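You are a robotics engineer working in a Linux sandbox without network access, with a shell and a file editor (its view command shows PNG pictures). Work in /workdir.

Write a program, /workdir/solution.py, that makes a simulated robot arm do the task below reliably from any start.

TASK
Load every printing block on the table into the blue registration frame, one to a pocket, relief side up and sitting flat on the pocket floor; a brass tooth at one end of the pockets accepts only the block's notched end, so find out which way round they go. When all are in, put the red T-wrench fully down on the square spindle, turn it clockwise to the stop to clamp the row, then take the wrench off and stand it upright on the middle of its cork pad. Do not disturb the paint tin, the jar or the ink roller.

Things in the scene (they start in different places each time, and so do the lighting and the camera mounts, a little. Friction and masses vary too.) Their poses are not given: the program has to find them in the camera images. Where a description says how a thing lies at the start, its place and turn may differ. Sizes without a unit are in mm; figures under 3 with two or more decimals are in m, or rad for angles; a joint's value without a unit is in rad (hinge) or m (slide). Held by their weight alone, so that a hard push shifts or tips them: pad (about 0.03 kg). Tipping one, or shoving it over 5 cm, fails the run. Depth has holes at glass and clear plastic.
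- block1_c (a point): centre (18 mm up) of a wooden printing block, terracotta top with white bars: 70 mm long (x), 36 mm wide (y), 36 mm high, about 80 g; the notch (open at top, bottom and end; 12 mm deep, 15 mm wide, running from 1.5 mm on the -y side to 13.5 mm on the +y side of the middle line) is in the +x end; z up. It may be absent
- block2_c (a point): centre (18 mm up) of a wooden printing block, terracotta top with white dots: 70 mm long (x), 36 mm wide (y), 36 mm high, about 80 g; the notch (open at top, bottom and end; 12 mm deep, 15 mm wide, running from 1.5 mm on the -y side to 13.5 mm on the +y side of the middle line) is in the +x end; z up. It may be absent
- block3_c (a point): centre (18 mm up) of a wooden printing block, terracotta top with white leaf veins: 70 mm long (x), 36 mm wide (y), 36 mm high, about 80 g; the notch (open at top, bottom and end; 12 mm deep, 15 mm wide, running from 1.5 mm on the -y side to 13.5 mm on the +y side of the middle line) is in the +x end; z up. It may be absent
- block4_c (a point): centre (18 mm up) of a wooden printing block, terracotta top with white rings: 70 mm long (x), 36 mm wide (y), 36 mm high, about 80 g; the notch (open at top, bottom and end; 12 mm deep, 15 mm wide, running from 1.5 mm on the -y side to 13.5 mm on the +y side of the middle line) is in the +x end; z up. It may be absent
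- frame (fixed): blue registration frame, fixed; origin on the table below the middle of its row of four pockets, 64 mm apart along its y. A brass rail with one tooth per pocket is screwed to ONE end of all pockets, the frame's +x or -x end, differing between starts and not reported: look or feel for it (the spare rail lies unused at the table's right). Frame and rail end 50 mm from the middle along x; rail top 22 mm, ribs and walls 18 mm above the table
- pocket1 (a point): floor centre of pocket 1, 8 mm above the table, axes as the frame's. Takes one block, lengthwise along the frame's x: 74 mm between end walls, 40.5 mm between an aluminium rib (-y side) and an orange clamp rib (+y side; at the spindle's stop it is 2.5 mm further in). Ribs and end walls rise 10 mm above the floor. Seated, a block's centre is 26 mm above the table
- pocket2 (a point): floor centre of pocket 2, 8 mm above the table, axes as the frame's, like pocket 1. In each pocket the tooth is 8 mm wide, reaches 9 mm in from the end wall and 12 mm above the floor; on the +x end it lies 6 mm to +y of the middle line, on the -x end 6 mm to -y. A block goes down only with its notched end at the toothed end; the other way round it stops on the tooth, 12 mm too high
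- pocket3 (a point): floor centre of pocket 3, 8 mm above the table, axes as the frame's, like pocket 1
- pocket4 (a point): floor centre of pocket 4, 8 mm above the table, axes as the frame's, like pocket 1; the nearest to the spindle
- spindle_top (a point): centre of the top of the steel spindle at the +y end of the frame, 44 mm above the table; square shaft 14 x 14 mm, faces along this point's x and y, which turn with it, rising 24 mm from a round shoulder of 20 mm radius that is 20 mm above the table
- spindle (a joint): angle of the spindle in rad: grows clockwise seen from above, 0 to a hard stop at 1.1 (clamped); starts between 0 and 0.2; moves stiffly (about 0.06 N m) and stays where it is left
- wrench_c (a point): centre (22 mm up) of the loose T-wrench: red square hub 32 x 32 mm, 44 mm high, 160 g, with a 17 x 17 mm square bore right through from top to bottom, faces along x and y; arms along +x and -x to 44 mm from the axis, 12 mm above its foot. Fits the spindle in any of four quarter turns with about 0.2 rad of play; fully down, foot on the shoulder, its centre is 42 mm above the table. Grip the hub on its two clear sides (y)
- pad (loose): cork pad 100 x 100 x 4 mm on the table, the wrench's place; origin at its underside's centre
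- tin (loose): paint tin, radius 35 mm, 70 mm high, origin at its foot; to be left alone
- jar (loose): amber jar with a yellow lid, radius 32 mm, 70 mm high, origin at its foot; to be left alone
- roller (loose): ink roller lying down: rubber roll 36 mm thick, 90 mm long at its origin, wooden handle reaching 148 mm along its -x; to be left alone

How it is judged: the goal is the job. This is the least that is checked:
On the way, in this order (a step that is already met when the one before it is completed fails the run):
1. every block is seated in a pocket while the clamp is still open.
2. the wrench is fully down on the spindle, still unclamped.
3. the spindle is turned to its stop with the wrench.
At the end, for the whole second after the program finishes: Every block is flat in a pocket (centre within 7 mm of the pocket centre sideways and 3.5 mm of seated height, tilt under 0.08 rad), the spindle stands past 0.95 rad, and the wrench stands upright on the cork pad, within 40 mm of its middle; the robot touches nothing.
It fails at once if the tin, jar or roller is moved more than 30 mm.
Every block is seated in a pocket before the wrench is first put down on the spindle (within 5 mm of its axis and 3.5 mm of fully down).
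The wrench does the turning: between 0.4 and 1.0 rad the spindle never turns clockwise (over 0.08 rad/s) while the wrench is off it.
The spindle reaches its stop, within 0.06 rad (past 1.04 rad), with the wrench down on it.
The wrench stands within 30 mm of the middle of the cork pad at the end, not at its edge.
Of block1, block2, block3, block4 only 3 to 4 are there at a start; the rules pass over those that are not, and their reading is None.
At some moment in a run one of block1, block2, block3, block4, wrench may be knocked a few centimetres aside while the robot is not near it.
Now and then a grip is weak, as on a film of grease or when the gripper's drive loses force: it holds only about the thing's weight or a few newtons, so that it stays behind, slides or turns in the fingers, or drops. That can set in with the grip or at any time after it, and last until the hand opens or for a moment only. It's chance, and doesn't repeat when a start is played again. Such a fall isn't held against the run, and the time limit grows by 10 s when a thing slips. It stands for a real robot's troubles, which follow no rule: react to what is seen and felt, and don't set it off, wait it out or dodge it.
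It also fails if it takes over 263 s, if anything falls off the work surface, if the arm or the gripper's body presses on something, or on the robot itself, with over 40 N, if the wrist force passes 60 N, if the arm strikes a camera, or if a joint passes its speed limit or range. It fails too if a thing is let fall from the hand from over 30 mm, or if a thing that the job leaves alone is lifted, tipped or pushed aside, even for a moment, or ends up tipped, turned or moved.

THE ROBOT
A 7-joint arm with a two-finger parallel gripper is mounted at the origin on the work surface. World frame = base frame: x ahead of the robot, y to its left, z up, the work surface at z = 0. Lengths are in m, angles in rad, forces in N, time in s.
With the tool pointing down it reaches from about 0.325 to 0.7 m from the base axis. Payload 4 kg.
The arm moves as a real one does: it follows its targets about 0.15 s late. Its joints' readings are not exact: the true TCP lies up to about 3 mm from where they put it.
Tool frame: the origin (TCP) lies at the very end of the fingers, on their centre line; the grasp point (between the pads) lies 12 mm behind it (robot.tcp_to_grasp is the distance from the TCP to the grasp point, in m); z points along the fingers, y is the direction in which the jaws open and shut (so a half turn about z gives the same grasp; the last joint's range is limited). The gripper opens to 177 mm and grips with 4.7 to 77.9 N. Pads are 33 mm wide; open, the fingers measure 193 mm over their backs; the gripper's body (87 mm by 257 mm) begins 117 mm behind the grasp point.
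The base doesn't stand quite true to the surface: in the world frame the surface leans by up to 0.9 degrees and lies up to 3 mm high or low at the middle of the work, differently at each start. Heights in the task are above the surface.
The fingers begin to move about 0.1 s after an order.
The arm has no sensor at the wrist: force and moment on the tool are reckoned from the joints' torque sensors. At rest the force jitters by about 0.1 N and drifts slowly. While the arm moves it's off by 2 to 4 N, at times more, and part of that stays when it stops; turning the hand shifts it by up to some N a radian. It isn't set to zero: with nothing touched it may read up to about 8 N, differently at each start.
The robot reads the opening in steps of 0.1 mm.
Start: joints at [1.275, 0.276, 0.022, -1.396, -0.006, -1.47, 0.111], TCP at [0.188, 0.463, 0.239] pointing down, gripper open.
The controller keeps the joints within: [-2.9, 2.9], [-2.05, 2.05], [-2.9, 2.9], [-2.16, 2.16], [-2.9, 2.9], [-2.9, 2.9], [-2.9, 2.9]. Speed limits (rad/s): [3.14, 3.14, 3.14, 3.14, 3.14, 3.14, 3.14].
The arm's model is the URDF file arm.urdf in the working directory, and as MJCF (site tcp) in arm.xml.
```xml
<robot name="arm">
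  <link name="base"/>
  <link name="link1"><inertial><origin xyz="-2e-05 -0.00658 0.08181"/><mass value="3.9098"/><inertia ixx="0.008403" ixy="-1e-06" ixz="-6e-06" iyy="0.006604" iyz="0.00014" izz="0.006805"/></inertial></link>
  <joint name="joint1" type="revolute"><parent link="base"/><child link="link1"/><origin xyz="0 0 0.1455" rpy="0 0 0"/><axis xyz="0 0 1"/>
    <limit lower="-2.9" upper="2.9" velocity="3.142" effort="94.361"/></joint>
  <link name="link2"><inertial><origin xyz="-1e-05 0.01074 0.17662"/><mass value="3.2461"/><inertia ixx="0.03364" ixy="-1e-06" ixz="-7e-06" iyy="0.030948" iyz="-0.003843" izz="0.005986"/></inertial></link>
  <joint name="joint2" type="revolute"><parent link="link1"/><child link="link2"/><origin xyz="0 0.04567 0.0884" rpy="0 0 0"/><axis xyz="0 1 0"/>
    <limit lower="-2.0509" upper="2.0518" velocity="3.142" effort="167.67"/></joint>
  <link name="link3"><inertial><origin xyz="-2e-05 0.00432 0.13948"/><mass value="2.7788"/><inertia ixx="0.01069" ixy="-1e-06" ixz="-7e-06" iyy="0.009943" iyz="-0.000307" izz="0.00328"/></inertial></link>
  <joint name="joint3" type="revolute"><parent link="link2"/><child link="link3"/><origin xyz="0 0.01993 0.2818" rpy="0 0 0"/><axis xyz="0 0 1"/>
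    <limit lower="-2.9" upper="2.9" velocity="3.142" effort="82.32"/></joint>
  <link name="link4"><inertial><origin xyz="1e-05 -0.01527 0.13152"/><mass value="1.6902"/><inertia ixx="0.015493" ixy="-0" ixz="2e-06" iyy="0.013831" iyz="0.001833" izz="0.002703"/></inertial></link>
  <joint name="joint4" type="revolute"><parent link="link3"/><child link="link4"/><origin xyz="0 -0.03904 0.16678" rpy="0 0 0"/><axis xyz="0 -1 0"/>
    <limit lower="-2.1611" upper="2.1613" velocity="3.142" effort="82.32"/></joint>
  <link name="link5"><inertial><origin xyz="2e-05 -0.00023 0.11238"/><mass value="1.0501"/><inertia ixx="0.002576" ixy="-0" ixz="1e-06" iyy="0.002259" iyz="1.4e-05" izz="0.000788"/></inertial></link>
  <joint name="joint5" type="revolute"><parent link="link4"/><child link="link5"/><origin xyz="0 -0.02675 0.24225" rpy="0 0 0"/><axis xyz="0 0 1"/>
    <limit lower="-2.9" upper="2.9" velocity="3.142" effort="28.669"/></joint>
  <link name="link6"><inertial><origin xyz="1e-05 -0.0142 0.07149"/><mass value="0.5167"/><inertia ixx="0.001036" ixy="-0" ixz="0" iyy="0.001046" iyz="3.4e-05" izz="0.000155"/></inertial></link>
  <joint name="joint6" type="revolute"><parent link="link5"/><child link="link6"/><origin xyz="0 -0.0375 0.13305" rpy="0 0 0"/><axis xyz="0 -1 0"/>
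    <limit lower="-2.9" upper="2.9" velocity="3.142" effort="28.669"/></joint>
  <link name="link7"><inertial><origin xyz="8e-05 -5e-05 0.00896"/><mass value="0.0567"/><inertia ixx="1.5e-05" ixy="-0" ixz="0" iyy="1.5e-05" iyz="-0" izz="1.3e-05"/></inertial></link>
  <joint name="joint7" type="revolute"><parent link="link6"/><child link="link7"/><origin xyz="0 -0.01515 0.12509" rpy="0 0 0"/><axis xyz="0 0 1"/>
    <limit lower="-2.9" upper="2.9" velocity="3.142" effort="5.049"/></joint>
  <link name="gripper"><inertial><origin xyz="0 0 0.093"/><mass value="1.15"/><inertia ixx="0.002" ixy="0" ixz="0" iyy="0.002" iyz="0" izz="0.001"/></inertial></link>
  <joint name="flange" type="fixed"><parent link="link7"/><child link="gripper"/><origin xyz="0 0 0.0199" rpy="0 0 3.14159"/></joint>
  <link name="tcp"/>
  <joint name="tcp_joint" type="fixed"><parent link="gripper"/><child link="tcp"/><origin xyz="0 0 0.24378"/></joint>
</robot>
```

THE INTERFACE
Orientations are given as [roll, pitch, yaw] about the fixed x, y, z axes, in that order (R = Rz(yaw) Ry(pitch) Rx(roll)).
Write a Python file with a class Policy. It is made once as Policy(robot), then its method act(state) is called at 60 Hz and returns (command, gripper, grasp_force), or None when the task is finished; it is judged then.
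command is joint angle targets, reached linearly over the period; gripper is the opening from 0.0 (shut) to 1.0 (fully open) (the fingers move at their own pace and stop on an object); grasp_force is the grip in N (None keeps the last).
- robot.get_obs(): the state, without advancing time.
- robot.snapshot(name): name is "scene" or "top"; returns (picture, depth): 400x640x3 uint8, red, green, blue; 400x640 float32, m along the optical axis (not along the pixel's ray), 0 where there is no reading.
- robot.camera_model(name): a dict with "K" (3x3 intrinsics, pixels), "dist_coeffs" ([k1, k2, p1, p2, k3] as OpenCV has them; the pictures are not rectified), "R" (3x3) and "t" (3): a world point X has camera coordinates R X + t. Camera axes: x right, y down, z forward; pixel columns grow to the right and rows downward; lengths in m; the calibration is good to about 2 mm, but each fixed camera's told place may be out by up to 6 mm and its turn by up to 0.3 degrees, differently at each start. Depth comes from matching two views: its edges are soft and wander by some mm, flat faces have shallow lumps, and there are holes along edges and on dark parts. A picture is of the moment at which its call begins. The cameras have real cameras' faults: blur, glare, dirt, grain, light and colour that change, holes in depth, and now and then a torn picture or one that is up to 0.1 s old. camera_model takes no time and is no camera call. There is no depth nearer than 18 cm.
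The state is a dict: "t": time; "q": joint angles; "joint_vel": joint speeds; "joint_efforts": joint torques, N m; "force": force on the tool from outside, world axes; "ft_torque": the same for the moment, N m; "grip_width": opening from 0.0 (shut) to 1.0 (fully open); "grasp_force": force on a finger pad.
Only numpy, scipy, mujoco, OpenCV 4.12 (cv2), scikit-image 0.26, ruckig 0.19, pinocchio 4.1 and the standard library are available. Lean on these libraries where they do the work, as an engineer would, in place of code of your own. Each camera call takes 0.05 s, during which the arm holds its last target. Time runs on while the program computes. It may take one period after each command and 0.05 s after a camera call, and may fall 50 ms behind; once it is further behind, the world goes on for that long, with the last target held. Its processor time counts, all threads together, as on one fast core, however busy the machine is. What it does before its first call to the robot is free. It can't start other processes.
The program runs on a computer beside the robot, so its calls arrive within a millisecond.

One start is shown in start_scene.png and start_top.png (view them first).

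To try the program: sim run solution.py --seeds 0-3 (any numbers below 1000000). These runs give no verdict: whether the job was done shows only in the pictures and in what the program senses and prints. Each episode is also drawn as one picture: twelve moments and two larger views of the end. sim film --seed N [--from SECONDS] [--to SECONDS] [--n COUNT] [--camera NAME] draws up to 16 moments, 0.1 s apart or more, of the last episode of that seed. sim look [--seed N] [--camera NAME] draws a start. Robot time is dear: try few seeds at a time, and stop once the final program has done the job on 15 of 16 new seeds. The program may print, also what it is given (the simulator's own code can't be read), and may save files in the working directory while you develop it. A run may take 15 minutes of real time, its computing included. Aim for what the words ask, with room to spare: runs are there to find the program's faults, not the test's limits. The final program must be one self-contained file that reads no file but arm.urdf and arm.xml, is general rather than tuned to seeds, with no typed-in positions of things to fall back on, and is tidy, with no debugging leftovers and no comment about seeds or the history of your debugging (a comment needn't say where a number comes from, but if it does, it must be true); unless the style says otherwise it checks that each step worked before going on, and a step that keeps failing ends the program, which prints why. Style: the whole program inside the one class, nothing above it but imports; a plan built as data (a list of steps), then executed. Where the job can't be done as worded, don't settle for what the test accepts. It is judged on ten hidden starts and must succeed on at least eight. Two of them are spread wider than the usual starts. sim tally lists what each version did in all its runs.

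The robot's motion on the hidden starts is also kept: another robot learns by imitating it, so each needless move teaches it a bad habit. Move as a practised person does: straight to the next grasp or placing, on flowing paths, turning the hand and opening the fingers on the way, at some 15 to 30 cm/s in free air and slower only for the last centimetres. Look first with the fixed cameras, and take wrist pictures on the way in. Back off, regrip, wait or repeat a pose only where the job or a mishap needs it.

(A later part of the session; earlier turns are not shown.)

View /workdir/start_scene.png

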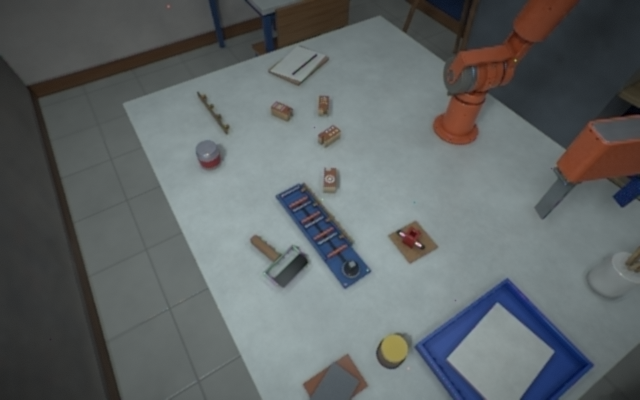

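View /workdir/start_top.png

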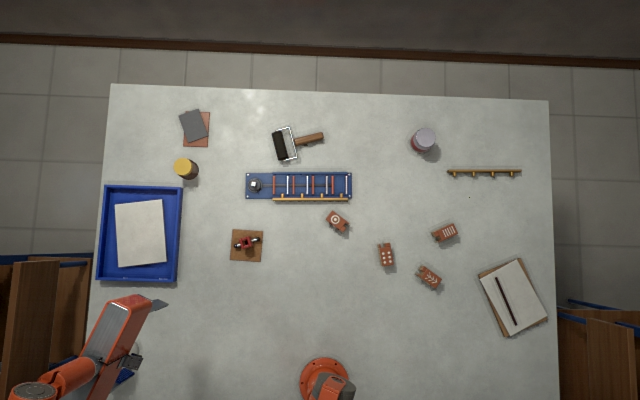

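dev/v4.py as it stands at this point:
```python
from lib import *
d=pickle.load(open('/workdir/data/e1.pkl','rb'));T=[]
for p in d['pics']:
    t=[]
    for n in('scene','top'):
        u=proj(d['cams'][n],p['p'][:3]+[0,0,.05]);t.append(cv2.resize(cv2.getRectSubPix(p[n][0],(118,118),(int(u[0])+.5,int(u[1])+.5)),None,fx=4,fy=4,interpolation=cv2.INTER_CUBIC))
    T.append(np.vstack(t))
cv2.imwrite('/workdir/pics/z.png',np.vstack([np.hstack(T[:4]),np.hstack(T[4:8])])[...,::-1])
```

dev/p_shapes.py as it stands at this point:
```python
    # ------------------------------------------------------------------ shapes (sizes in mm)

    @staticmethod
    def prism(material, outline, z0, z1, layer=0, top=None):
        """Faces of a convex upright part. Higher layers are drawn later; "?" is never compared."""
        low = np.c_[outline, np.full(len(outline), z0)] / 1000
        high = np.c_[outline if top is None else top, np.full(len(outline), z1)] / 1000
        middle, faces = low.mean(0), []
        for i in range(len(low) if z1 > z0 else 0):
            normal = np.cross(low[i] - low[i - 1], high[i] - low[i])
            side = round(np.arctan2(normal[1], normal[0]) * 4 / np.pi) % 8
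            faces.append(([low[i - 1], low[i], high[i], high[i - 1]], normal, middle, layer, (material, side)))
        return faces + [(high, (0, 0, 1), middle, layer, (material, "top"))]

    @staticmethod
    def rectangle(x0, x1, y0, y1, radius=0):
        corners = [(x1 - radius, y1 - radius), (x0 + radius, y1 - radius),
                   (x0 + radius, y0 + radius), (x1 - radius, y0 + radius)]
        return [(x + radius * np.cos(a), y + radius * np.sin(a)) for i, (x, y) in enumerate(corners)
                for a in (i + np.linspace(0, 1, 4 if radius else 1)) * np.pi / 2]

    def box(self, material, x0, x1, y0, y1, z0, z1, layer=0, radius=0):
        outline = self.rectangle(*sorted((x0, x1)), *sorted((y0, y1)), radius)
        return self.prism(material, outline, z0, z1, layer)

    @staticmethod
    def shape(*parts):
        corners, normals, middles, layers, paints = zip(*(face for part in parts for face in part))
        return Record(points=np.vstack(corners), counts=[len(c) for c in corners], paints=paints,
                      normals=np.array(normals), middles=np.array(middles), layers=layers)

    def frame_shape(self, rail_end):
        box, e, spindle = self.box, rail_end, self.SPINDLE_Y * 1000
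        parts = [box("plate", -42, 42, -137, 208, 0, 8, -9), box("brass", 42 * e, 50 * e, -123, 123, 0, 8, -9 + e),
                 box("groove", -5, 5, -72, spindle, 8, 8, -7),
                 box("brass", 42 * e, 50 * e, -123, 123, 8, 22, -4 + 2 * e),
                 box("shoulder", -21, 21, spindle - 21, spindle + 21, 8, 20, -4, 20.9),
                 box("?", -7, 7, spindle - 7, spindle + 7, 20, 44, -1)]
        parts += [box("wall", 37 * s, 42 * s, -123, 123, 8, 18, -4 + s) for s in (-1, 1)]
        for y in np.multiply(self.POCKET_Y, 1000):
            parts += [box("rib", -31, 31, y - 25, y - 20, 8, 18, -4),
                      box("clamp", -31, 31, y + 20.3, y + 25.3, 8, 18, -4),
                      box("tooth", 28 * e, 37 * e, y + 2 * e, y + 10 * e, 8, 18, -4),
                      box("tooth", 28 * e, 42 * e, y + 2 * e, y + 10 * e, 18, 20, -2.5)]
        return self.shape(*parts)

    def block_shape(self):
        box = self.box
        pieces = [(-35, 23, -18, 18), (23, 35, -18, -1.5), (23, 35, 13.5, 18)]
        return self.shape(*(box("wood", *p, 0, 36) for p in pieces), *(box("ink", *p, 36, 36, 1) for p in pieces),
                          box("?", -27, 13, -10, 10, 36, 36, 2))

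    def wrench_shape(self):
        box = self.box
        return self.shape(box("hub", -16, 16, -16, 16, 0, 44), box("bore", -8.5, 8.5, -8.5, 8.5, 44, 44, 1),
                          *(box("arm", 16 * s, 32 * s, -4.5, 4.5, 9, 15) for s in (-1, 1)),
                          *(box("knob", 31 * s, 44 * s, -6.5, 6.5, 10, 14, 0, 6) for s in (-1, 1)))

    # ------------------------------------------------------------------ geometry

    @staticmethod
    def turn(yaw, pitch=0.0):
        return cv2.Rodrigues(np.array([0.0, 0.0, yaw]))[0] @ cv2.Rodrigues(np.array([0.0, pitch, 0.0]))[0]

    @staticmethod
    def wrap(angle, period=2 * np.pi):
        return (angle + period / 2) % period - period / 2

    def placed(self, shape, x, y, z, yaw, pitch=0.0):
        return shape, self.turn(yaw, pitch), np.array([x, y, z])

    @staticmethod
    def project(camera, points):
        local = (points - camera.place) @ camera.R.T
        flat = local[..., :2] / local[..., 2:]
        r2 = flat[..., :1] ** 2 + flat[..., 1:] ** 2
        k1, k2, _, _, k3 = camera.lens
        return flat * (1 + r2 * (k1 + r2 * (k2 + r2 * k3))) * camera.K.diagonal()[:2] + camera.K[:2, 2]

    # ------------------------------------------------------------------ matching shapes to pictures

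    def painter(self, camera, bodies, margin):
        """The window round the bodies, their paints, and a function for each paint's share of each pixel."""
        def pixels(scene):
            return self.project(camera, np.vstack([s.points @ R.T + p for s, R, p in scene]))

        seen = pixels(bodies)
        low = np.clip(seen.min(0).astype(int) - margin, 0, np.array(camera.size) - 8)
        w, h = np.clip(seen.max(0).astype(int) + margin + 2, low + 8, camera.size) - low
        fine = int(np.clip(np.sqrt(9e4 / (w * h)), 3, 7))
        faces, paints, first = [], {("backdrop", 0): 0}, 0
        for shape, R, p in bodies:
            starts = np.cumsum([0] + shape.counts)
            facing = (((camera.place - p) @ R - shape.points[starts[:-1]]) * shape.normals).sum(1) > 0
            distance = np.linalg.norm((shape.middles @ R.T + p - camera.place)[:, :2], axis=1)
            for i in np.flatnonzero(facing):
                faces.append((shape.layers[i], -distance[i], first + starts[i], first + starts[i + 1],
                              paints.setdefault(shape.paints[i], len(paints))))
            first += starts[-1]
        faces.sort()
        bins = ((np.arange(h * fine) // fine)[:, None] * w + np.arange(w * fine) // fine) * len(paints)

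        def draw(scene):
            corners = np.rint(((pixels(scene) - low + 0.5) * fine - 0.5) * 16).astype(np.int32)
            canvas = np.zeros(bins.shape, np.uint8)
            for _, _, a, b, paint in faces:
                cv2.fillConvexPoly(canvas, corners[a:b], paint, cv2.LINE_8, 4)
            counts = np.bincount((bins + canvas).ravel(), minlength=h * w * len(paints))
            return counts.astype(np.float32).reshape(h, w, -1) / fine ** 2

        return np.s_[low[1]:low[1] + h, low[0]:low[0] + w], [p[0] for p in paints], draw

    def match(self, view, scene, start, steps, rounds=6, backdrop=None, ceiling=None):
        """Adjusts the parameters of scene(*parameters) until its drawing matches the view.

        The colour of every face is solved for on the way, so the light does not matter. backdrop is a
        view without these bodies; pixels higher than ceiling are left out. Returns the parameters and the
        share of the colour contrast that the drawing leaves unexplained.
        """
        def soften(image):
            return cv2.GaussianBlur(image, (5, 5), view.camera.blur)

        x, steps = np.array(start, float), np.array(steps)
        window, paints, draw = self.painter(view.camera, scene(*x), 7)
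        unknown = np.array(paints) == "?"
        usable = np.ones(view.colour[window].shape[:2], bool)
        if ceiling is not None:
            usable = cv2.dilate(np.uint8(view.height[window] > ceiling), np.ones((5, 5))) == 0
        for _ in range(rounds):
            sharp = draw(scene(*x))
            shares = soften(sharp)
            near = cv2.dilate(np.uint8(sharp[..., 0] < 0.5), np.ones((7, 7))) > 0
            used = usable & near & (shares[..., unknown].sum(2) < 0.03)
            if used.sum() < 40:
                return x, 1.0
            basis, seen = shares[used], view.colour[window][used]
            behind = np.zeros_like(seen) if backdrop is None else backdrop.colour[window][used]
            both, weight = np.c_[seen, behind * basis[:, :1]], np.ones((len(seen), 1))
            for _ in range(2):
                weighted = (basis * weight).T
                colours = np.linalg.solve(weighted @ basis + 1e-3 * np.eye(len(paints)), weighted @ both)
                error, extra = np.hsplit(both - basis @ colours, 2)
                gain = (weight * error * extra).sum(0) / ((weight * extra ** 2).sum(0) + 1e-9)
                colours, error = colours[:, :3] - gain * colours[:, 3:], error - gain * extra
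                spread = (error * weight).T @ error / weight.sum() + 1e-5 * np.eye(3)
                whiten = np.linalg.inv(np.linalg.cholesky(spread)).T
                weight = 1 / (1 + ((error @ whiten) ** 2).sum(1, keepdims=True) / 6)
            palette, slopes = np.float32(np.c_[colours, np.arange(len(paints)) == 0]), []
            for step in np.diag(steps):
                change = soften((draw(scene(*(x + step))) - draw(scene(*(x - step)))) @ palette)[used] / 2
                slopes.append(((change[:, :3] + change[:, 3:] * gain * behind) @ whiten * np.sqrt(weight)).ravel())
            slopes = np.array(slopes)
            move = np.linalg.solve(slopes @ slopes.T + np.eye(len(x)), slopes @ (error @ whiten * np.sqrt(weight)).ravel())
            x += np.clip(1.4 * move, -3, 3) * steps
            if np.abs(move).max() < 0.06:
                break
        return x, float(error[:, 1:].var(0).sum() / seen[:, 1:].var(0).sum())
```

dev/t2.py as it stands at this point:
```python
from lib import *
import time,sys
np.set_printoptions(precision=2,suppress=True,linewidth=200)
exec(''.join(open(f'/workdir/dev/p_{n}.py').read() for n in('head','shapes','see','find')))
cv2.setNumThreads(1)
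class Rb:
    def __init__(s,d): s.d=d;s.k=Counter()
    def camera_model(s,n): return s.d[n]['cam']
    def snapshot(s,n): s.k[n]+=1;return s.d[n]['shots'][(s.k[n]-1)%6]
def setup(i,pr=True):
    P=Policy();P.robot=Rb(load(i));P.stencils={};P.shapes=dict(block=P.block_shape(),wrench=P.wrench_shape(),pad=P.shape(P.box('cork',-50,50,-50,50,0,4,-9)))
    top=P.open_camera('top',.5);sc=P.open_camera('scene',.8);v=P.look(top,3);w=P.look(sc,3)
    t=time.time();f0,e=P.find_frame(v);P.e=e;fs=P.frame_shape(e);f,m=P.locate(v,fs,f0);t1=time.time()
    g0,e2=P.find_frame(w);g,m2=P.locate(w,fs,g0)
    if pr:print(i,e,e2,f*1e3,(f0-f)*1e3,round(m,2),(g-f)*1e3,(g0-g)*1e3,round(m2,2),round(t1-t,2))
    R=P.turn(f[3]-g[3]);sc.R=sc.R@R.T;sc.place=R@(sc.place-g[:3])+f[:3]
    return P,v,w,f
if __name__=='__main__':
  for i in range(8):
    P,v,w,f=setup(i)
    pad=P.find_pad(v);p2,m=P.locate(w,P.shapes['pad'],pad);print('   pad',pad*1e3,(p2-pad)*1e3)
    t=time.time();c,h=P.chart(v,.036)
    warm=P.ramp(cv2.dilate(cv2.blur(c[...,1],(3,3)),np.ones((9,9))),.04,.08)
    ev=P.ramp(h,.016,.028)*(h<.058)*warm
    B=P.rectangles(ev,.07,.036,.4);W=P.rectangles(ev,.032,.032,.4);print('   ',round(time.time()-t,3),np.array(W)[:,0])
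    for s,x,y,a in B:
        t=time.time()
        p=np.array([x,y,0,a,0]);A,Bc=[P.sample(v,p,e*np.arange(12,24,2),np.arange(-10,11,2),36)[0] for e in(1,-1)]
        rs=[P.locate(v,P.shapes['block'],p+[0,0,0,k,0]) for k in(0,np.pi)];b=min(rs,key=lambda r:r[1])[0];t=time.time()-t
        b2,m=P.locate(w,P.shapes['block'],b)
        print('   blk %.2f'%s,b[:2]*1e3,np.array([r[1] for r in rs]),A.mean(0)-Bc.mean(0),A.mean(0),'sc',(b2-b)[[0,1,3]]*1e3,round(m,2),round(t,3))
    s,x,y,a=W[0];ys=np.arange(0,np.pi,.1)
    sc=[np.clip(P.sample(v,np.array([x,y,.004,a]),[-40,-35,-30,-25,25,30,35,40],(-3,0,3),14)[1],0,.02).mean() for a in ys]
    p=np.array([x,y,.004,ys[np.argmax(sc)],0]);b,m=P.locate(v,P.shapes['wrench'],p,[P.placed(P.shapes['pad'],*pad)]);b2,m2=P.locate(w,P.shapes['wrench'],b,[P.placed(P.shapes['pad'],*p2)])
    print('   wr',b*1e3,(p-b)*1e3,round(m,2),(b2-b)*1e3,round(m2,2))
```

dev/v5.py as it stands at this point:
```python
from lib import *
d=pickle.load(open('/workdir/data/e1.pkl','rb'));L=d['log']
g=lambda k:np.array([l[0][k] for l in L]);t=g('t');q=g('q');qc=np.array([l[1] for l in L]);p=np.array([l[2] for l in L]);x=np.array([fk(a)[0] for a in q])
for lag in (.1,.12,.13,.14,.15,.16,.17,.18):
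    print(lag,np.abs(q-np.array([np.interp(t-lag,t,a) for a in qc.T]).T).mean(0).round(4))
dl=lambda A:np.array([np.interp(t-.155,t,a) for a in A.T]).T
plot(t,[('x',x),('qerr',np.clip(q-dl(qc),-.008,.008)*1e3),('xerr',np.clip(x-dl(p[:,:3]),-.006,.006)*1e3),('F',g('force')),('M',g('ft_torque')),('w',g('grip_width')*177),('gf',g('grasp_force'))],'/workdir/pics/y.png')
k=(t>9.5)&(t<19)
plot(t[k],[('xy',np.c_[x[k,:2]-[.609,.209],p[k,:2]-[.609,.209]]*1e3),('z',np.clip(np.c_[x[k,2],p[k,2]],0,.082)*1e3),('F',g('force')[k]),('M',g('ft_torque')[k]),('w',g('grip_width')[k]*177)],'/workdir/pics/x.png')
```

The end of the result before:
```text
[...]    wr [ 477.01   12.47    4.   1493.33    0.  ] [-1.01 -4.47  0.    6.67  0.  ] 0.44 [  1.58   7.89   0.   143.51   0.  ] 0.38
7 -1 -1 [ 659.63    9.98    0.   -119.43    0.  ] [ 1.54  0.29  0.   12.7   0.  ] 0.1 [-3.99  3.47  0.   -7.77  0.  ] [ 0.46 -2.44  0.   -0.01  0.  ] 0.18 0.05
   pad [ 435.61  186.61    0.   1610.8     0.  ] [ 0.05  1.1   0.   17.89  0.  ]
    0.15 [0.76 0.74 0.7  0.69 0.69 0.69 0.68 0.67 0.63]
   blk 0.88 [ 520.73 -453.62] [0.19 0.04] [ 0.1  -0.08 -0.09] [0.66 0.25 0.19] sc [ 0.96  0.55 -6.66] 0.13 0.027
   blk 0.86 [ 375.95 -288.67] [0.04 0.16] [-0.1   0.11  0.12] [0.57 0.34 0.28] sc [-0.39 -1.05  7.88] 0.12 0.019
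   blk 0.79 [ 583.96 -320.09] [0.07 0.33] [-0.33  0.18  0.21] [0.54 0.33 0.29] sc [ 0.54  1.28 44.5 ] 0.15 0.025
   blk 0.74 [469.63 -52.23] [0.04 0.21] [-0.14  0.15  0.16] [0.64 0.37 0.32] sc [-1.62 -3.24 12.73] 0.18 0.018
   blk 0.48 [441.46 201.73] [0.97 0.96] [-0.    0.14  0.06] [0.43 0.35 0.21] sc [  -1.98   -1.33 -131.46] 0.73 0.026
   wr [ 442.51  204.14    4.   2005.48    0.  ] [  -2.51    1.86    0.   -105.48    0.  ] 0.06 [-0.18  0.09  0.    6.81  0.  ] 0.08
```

```bash
cd /workdir; sed -i "s|^exec(.*|exec(''.join(open(f'/workdir/dev/p_{n}.py').read() for n in('head','shapes','see','find')).replace('        return x, float(error','        self.dbg=dict(locals())\\\\n        return x, float(error'))|" dev/t2.py
cat >> dev/lib.py <<'E'
def show(g,f=6,gain=170):
    inv=np.linalg.inv(np.array([[1/3,1/3,1/3],[1,-1,0],[.5,.5,-1]]))
    a=g['view'].colour[g['window']].copy();b=a*.5;b[g['used']]=g['seen']-g['error'];e=np.zeros_like(a);e[g['used']]=g['error']*3;e[...,0]+=.6
    return cv2.resize(np.clip(np.hstack([a,b,e])@inv.T*gain,0,255).astype(np.uint8)[...,::-1],None,fx=f,fy=f,interpolation=cv2.INTER_NEAREST)
def sheet(ims,name,W=1900):
    rows=[];x=W+1
    for im in ims:
        im=im[:,:W]
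        if x+im.shape[1]>W: rows.append([]);x=0
        rows[-1].append(im);x+=im.shape[1]+6
    out=[]
    for r in rows:
        o=np.zeros((max(i.shape[0] for i in r)+6,W,3),np.uint8);x=0
        for i in r:o[:i.shape[0],x:x+i.shape[1]]=i;x+=i.shape[1]+6
        out.append(o)
    cv2.imwrite(name,np.vstack(out))
E
cat > dev/t3.py <<'E'
from t2 import *
def fs(self,e,y0,y1,sp,rw,cw,rl,cy,wl,hx,ro,sr,ry):
        box, spindle = self.box, sp
        parts = [box("plate", -hx, hx, y0, y1, 0, 8, -9), box("brass", hx * e, ro * e, -wl, wl, 0, 8, -9 + e),
                 box("groove", -5, 5, -72, spindle, 8, 8, -7),
                 box("brass", hx * e, ro * e, -wl, wl, 8, 22, -4 + 2 * e),
                 box("shoulder", -sr, sr, spindle - sr, spindle + sr, 8, 20, -4, sr-.1),
                 box("shaft", -7, 7, spindle - 7, spindle + 7, 20, 44, -1)]
        parts += [box("wall", 37 * s, hx * s, -wl, wl, 8, 18, -4 + s) for s in (-1, 1)]
        for y in np.multiply(self.POCKET_Y, 1000):
            parts += [box("rib", -rl, rl, y +ry-rw/2, y +ry+rw/2, 8, 18, -4),
                      box("clamp", -rl, rl, y + cy-cw/2, y + cy+cw/2, 8, 18, -4),
                      box("tooth", 28 * e, 37 * e, y + 2 * e, y + 10 * e, 8, 18, -4),
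                      box("tooth", 28 * e, hx * e, y + 2 * e, y + 10 * e, 18, 20, -2.5)]
        return self.shape(*parts)
ims=[];R={'top':[],'scene':[]}
for i in range(8):
    P,v,w,f=setup(i,False)
    for u in(v,w):
        x,m=P.match(u,lambda x,y,z,a,*g:[P.placed(fs(P,P.e,*g),x,y,z,a)],[*f[:4],-137,208,178,5,5,31,22.8,123,42,50,21,-22.5],[.001,.001,.003,.006]+[1]*12,12)
        x[:4]=(x[:4]-f[:4])*1e3;print(i,u.camera.name[:3],x,round(m,2));R[u.camera.name].append(x)
        if i in(2,5):ims.append(show(P.dbg,4))
        o=[]
        for b in(.3,.5,.65,.8,1,1.2):
            u.camera.blur=b;P.locate(u,fs(P,P.e,*x[4:]),f);o.append(np.linalg.slogdet(P.dbg['spread'])[1])
        print('     ',np.array(o)-min(o))
for k in R:print(np.median(R[k],0))
sheet(ims,'/workdir/pics/z.png')
E
cd dev; OMP_NUM_THREADS=1 python3 t3.py
```

View /workdir/pics/z.png

```text
0 top [  -0.62   -0.55    3.53    9.28 -136.78  210.51  177.02    4.69    8.36   29.78   23.76  120.14   41.12   51.35   29.38  -22.13] 0.19
      [0.83 0.46 0.2  0.08 0.03 0.  ]
0 sce [   0.79    2.4     4.29   -5.02 -137.02  211.21  179.11    6.27   13.23   29.71   21.9   123.86   44.82   53.35   22.72  -22.87] 0.12
      [1.84 1.25 0.76 0.39 0.09 0.  ]
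1 top [   0.32    0.35   -1.09    0.01 -136.57  210.19  179.07    5.29    7.6    29.94   22.18  120.99   41.49   51.22   22.83  -23.02] 0.07
      [1.77 1.01 0.4  0.06 0.   0.22]
1 sce [   0.45   -0.45   -1.08    4.84 -134.63  209.81  179.59    7.55   13.36   30.25   21.94  123.19   43.3    51.98   23.52  -22.74] 0.12
      [1.69 1.22 0.85 0.55 0.24 0.  ]
2 top [  -0.35    0.92    4.26    1.67 -138.55  208.52  177.88    4.07    8.22   29.44   21.36  121.33   41.12   51.18   23.88  -22.95] 0.08
      [1.39 0.79 0.26 0.02 0.   0.26]
2 sce [  -2.56   -2.46   -5.91    0.62 -138.5   208.37  178.43    5.97   12.75   29.92   21.19  124.28   41.79   52.94   23.91  -23.24] 0.11
      [1.89 1.29 0.84 0.52 0.18 0.  ]
3 top [   0.22    0.38   -0.3     0.19 -137.53  207.98  179.09    6.84    8.01   30.45   22.08  121.25   41.46   52.     24.31  -22.92] 0.1
      [1.5  0.91 0.38 0.1  0.   0.08]
3 sce [  -0.11   -1.91   -3.11    2.36 -135.91  209.06  179.85    7.55   12.75   30.27   22.07  119.2    42.18   52.14   22.03  -22.91] 0.1
      [2.11 1.49 0.99 0.61 0.22 0.  ]
4 top [  -0.97    0.36    1.86   -2.9  -136.63  210.09  179.82    4.53    7.68   30.03   22.2   121.52   41.9    51.4    22.83  -22.78] 0.12
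      [1.49 0.91 0.42 0.15 0.   0.08]
4 sce [   0.03    0.42    0.64   -2.98 -135.96  211.76  181.33    7.51   13.35   30.22   20.87  121.68   44.46   53.57   23.14  -23.43] 0.14
      [1.51 1.11 0.77 0.5  0.21 0.  ]
5 top [   0.81    0.14   -3.98    0.56 -137.65  210.21  179.      4.93    7.38   29.73   22.29  121.57   42.59   49.83   23.33  -22.52] 0.06
      [1.46 0.69 0.16 0.   0.15 0.54]
5 sce [  -1.11   -0.38   -1.18   -1.41 -137.13  210.36  179.48    6.44   13.4    30.39   21.55  123.35   41.83   52.71   21.6   -22.99] 0.13
      [1.77 1.16 0.74 0.43 0.15 0.  ]
6 top [  -0.2     0.06    0.68    0.46 -136.41  210.89  179.92    5.1     7.68   30.29   22.41  120.95   42.43   50.32   23.83  -22.99] 0.07
      [1.04 0.48 0.08 0.   0.18 0.48]
6 sce [  -0.36    0.6     0.89   -0.93 -134.51  212.3   180.12    6.83   13.61   31.92   21.39  120.84   42.02   56.51   24.39  -23.11] 0.1
      [1.62 1.16 0.74 0.49 0.18 0.  ]
7 top [   0.19    0.03    0.03   -1.98 -136.68  209.87  179.37    5.36    7.68   29.75   22.49  120.38   41.01   51.34   23.63  -22.84] 0.07
      [1.67 0.97 0.37 0.09 0.   0.23]
7 sce [   0.3     0.45    0.61    0.41 -135.75  210.96  180.18    6.58   12.86   29.9    21.78  119.84   42.71   59.99   22.98  -22.94] 0.1
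      [2.22 1.57 1.02 0.61 0.22 0.  ]
[  -0.      0.24    0.36    0.33 -136.73  210.14  179.08    5.01    7.68   29.86   22.25  121.12   41.48   51.28   23.73  -22.88]
[  -0.04    0.02   -0.23   -0.26 -135.94  210.66  179.72    6.71   13.29   30.23   21.66  122.44   42.45   53.15   23.06  -22.96]
```

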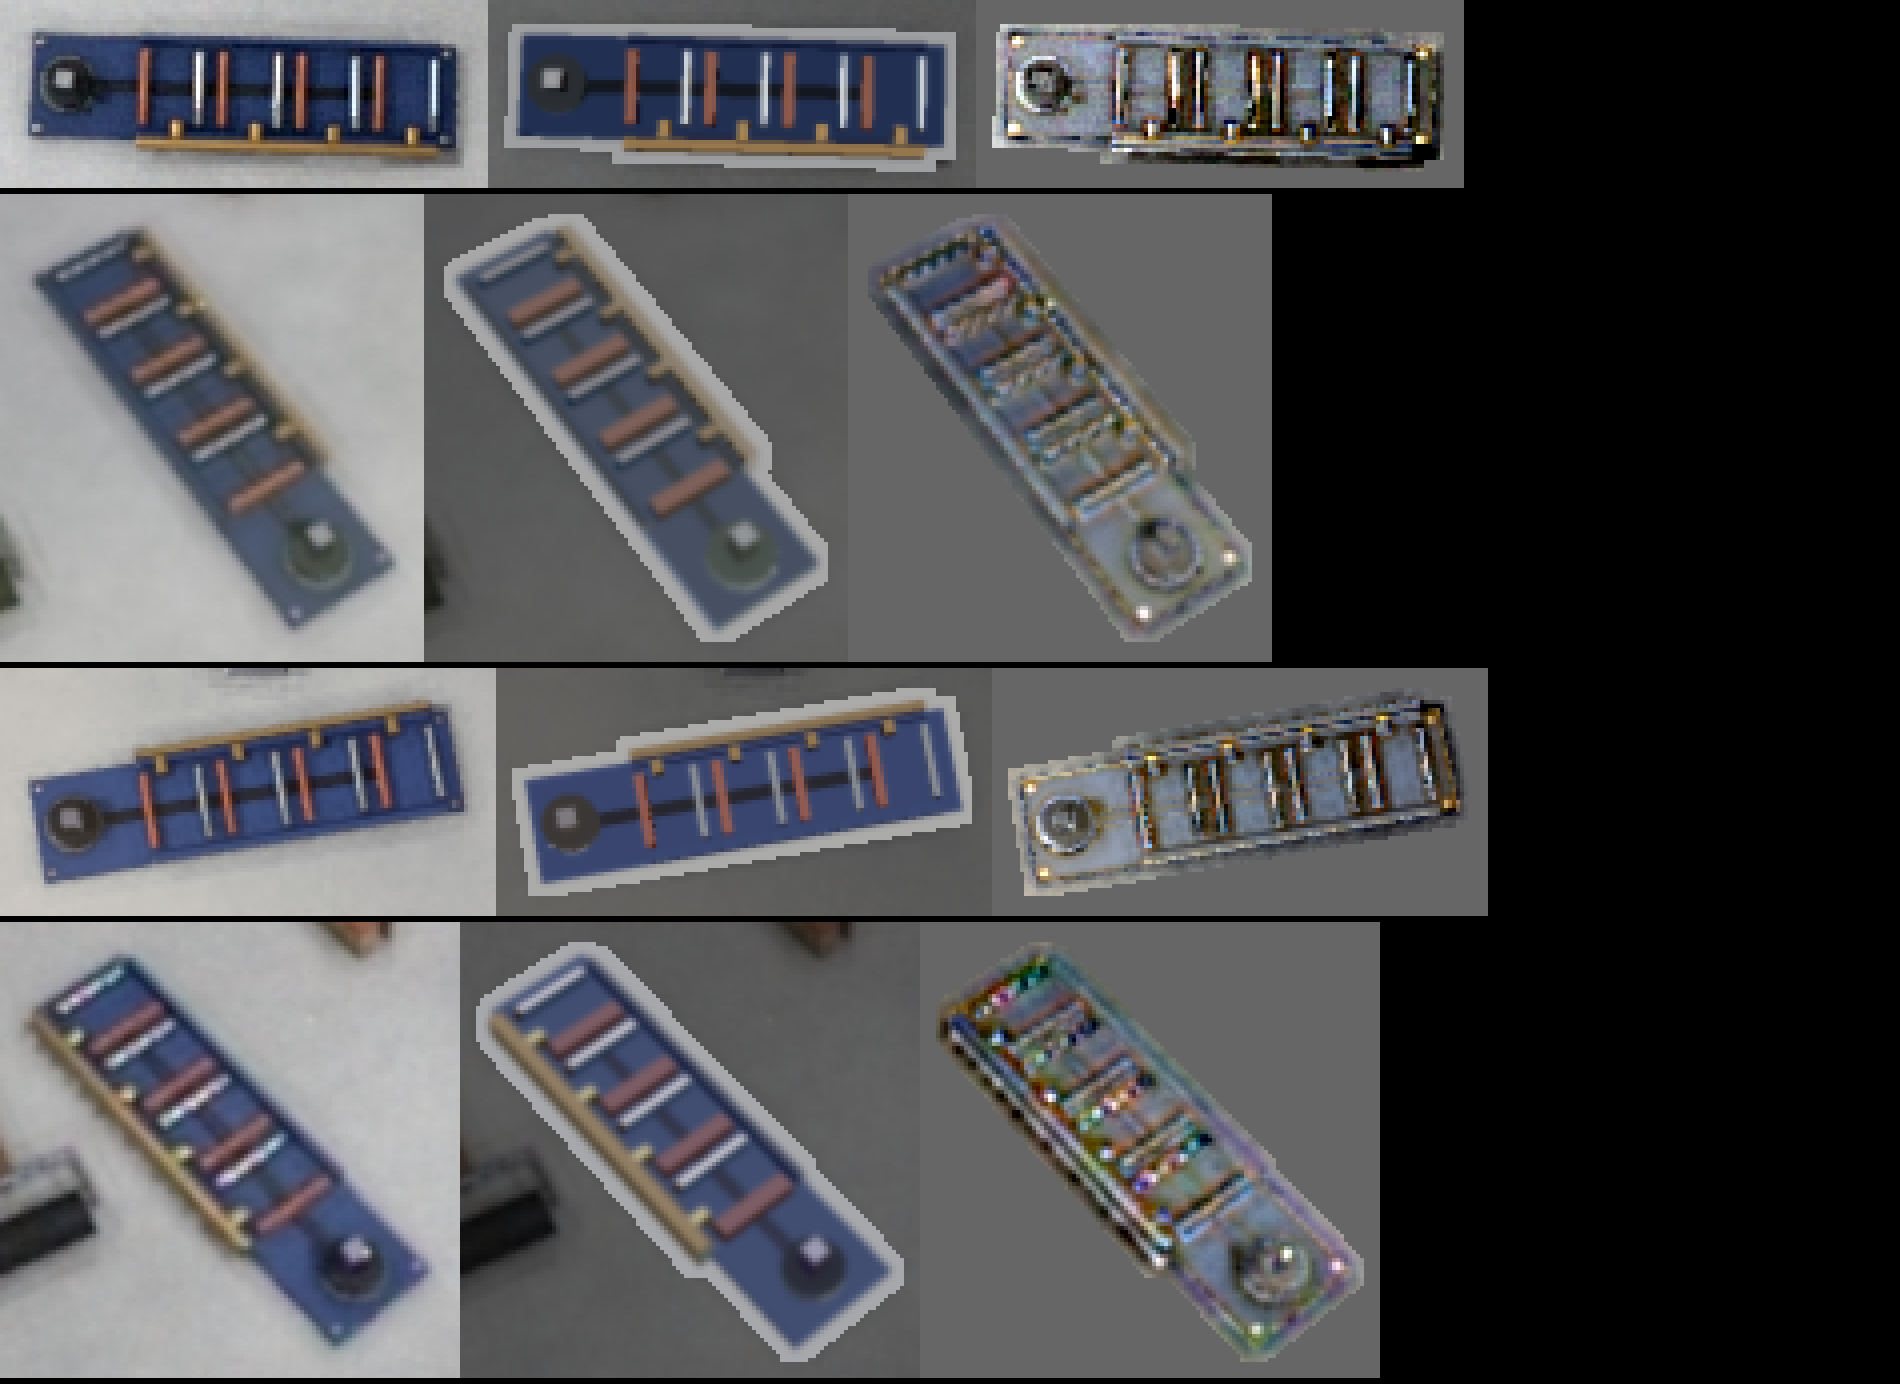

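```bash
cd /workdir; python3 - <<'E'
s=open('dev/p_shapes.py').read()
a=s.index('    def match(')
s=s[:a]+'''    def match(self, view, scene, start, steps, rounds=6, backdrop=None, ceiling=None):
        """Adjusts the parameters of scene(*parameters) until its drawing matches the view.

        The colour of every face is solved for on the way, so the light does not matter. backdrop is a
        view without these bodies; pixels higher than ceiling are left out. Returns the parameters and the
        misfit: the share of the colour contrast that the drawing leaves unexplained.
        """
        x, steps, misfit = np.array(start, float), np.array(steps), 1.0
        window, paints, draw = self.painter(view.camera, scene(*x), 7)
        alike = paints[:, None] == paints
        tie = 0.5 * (np.eye(len(paints)) * 1.001 - alike / alike.sum(1))
        usable = np.ones(view.height[window].shape, bool)
        if ceiling is not None:
            usable = cv2.dilate(np.uint8(view.height[window] > ceiling), np.ones((5, 5))) == 0
        for _ in range(rounds):
            shares = draw(scene(*x))
            near = cv2.dilate(np.uint8(shares[..., 0] < 0.5), np.ones((7, 7))) > 0
            used = usable & near & (cv2.blur(shares[..., paints == "?"].sum(2), (3, 3)) < 0.1)
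            if used.sum() < 40:
                return x, 1.0
            changes = np.array([draw(scene(*(x + step))) - draw(scene(*(x - step))) for step in np.diag(steps)]) / 2
            stiffness, pull = np.eye(len(x)), np.zeros(len(x))
            for channels, blur in zip((np.s_[:1], np.s_[1:]), view.camera.blur):
                basis, seen = cv2.GaussianBlur(shares, (0, 0), blur)[used], view.colour[window][used][:, channels]
                behind = 0 * seen if backdrop is None else backdrop.colour[window][used][:, channels]
                both, weight = np.c_[seen, behind * basis[:, :1]], np.ones((len(seen), 1))
                for _ in range(3):
                    weighted = (basis * weight).T
                    colours = np.linalg.solve(weighted @ basis + tie, weighted @ both)
                    error, extra = np.hsplit(both - basis @ colours, 2)
                    gain = (weight * error * extra).sum() / ((weight * extra ** 2).sum() + 1e-9)
                    error = error - gain * extra
                    spread = (weight * error ** 2).mean() / weight.mean() + 1e-5
                    weight = 1 / (1 + (error ** 2).mean(1, keepdims=True) / (4 * spread))
                own, borrowed = np.hsplit(colours, 2)
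                palette, slopes = np.float32(np.c_[own - gain * borrowed, paints == "backdrop"]), []
                for change in changes @ palette:
                    change = cv2.GaussianBlur(change, (0, 0), blur)[used]
                    slopes.append((change[:, :-1] + change[:, -1:] * gain * behind) * np.sqrt(weight / spread))
                slopes = np.reshape(slopes, (len(x), -1))
                stiffness += slopes @ slopes.T
                pull += slopes @ (error * np.sqrt(weight / spread)).ravel()
            misfit = float(error.var(0).sum() / seen.var(0).sum())
            move = np.linalg.solve(stiffness, pull)
            x += np.clip(1.4 * move, -3, 3) * steps
            if np.abs(move).max() < 0.05:
                break
        return x, misfit

'''
s=s.replace("[p[0] for p in paints], draw","np.array([p[0] for p in paints]), draw")
open('dev/p_shapes.py','w').write(s)
s=open('dev/t2.py').read().replace("return x, float(error","return x, misfit").replace("'top',.5","'top',(.4,.9)").replace("'scene',.8","'scene',(.7,1.6)")
open('dev/t2.py','w').write(s)
s=open('dev/t3.py').read()
s=s.replace('''box("shoulder", -sr, sr, spindle - sr, spindle + sr, 8, 20, -4, sr-.1),''','''box("washer", -sr, sr, spindle - sr, spindle + sr, 9, 9, -6.5, sr-.1),box("shoulder", -20, 20, spindle - 20, spindle + 20, 9, 20, -4, 19.9),*[box("screw",a-3,a+3,b-3,b+3,9,9,-7) for a in(-35,35) for b in(y0+7,y1-7)],''').replace('''box("shaft", -7, 7, spindle - 7, spindle + 7, 20, 44, -1)''','''box("shaft", -7, 7, spindle - 7, spindle + 7, 20, 44, -1),box("tip", -7, 7, spindle - 7, spindle + 7, 44, 44, -.5)''')
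s=s.replace('''box("rib", -rl, rl, y +ry-rw/2, y +ry+rw/2, 8, 18, -4),''','''box("rib", -rl, rl, y +ry-rw/2, y +ry+rw/2, 8, 18, -4),box("ribtop", -rl, rl, y +ry-rw/2, y +ry+rw/2, 18, 18, -3.5),''')
s=s.replace("(.3,.5,.65,.8,1,1.2)","(.3,.45,.6,.75,.9,1.1,1.4,1.7,2)").replace("u.camera.blur=b;","u.camera.blur=(b,b);").replace("o.append(np.linalg.slogdet(P.dbg['spread'])[1])","o.append(np.log(P.sp[-2:]))").replace("np.array(o)-min(o)","*(np.array(o)-np.min(o,0)).T")
open('dev/t3.py','w').write(s)
s=open('dev/t2.py').read().replace("'find')).replace(","'find')).replace('own, borrowed =','self.sp=getattr(self,\"sp\",[])[-3:]+[spread];own, borrowed =').replace(")
open('dev/t2.py','w').write(s)
E
cd dev; OMP_NUM_THREADS=1 python3 t3.py
cat > t4.py <<'E'
from t2 import *
d=pickle.load(open('/workdir/data/e1.pkl','rb'));pts=[]
for p in d['pics']:
    x,R=fk(p['st']['q']);R=R@np.diag([1,-1,-1])
    for n,s in(('top',1.002),('scene',.989)):
        X=(cloud(d['cams'][n],p[n][1]*s)-x)@R;m=(abs(X[...,0])<.12)&(abs(X[...,1])<.16)&(X[...,2]>0)&(X[...,2]<.3)
        if p['tag'] not in('overw','atw'):pts.append(np.c_[X[m],p[n][0][m]])
pts=np.vstack(pts);im=np.zeros((900,1700,3),np.uint8)
for a,o in((0,360),(1,1200)):
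    for dx in(0,1):
      for dy in (0,1): im[(898-pts[:,2]*2990).astype(int)+dy,(o+pts[:,a]*3000).astype(int)+dx]=pts[:,5:2:-1]
cv2.imwrite('/workdir/pics/y.png',im)
E
python3 t4.py
```

View /workdir/pics/y.png

```text
0 top [  -1.35   -0.36    6.51    2.15 -136.14  208.75  178.2     3.63    6.08   29.9    23.48  119.78   41.03   50.39   29.05  -22.31] 0.15
      [0.06 0.04 0.02 0.03 0.03 0.03 0.04 0.03 0.  ] [0.59 0.47 0.29 0.15 0.05 0.   0.07 0.28 0.46]
0 sce [   0.21   -0.13    0.52    1.16 -137.01  211.96  180.05    5.44    9.14   29.81   22.51  121.55   43.08   51.07   21.39  -21.75] 0.04
      [0.46 0.31 0.12 0.   0.   0.09 0.31 0.49 0.58] [2.08 1.96 1.76 1.56 1.37 1.11 0.69 0.28 0.  ]
1 top [  -0.19    0.17   -0.46   -1.54 -135.65  210.27  180.05    4.92    5.3    30.42   22.49  120.71   41.14   49.45   24.01  -23.1 ] 0.02
      [0.05 0.02 0.   0.   0.01 0.04 0.1  0.16 0.22] [1.63 1.35 0.89 0.48 0.1  0.   0.67 1.35 1.85]
1 sce [  -1.27   -3.89   -4.98   -3.73 -133.95  212.46  180.79    4.48    8.35   29.18   23.24  124.1    42.87   50.14   21.7   -20.57] 0.05
      [0.44 0.3  0.13 0.02 0.   0.02 0.1  0.18 0.28] [1.81 1.68 1.52 1.36 1.2  0.96 0.61 0.23 0.  ]
2 top [  -0.46    0.62    3.03    0.32 -136.87  209.08  179.18    6.36    6.74   30.25   21.87  121.94   41.19   49.7    24.5   -23.41] 0.03
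Traceback (most recent call last):
  File "/workdir/dev/t3.py", line 22, in <module>
    if i in(2,5):ims.append(show(P.dbg,4))
                            ~~~~^^^^^^^^^
  File "/workdir/dev/lib.py", line 41, in show
    a=g['view'].colour[g['window']].copy();b=a*.5;b[g['used']]=g['seen']-g['error'];e=np.zeros_like(a);e[g['used']]=g['error']*3;e[...,0]+=.6
                                                  ~^^^^^^^^^^^
ValueError: shape mismatch: value array of shape (3780,2) could not be broadcast to indexing result of shape (3780,3)
```

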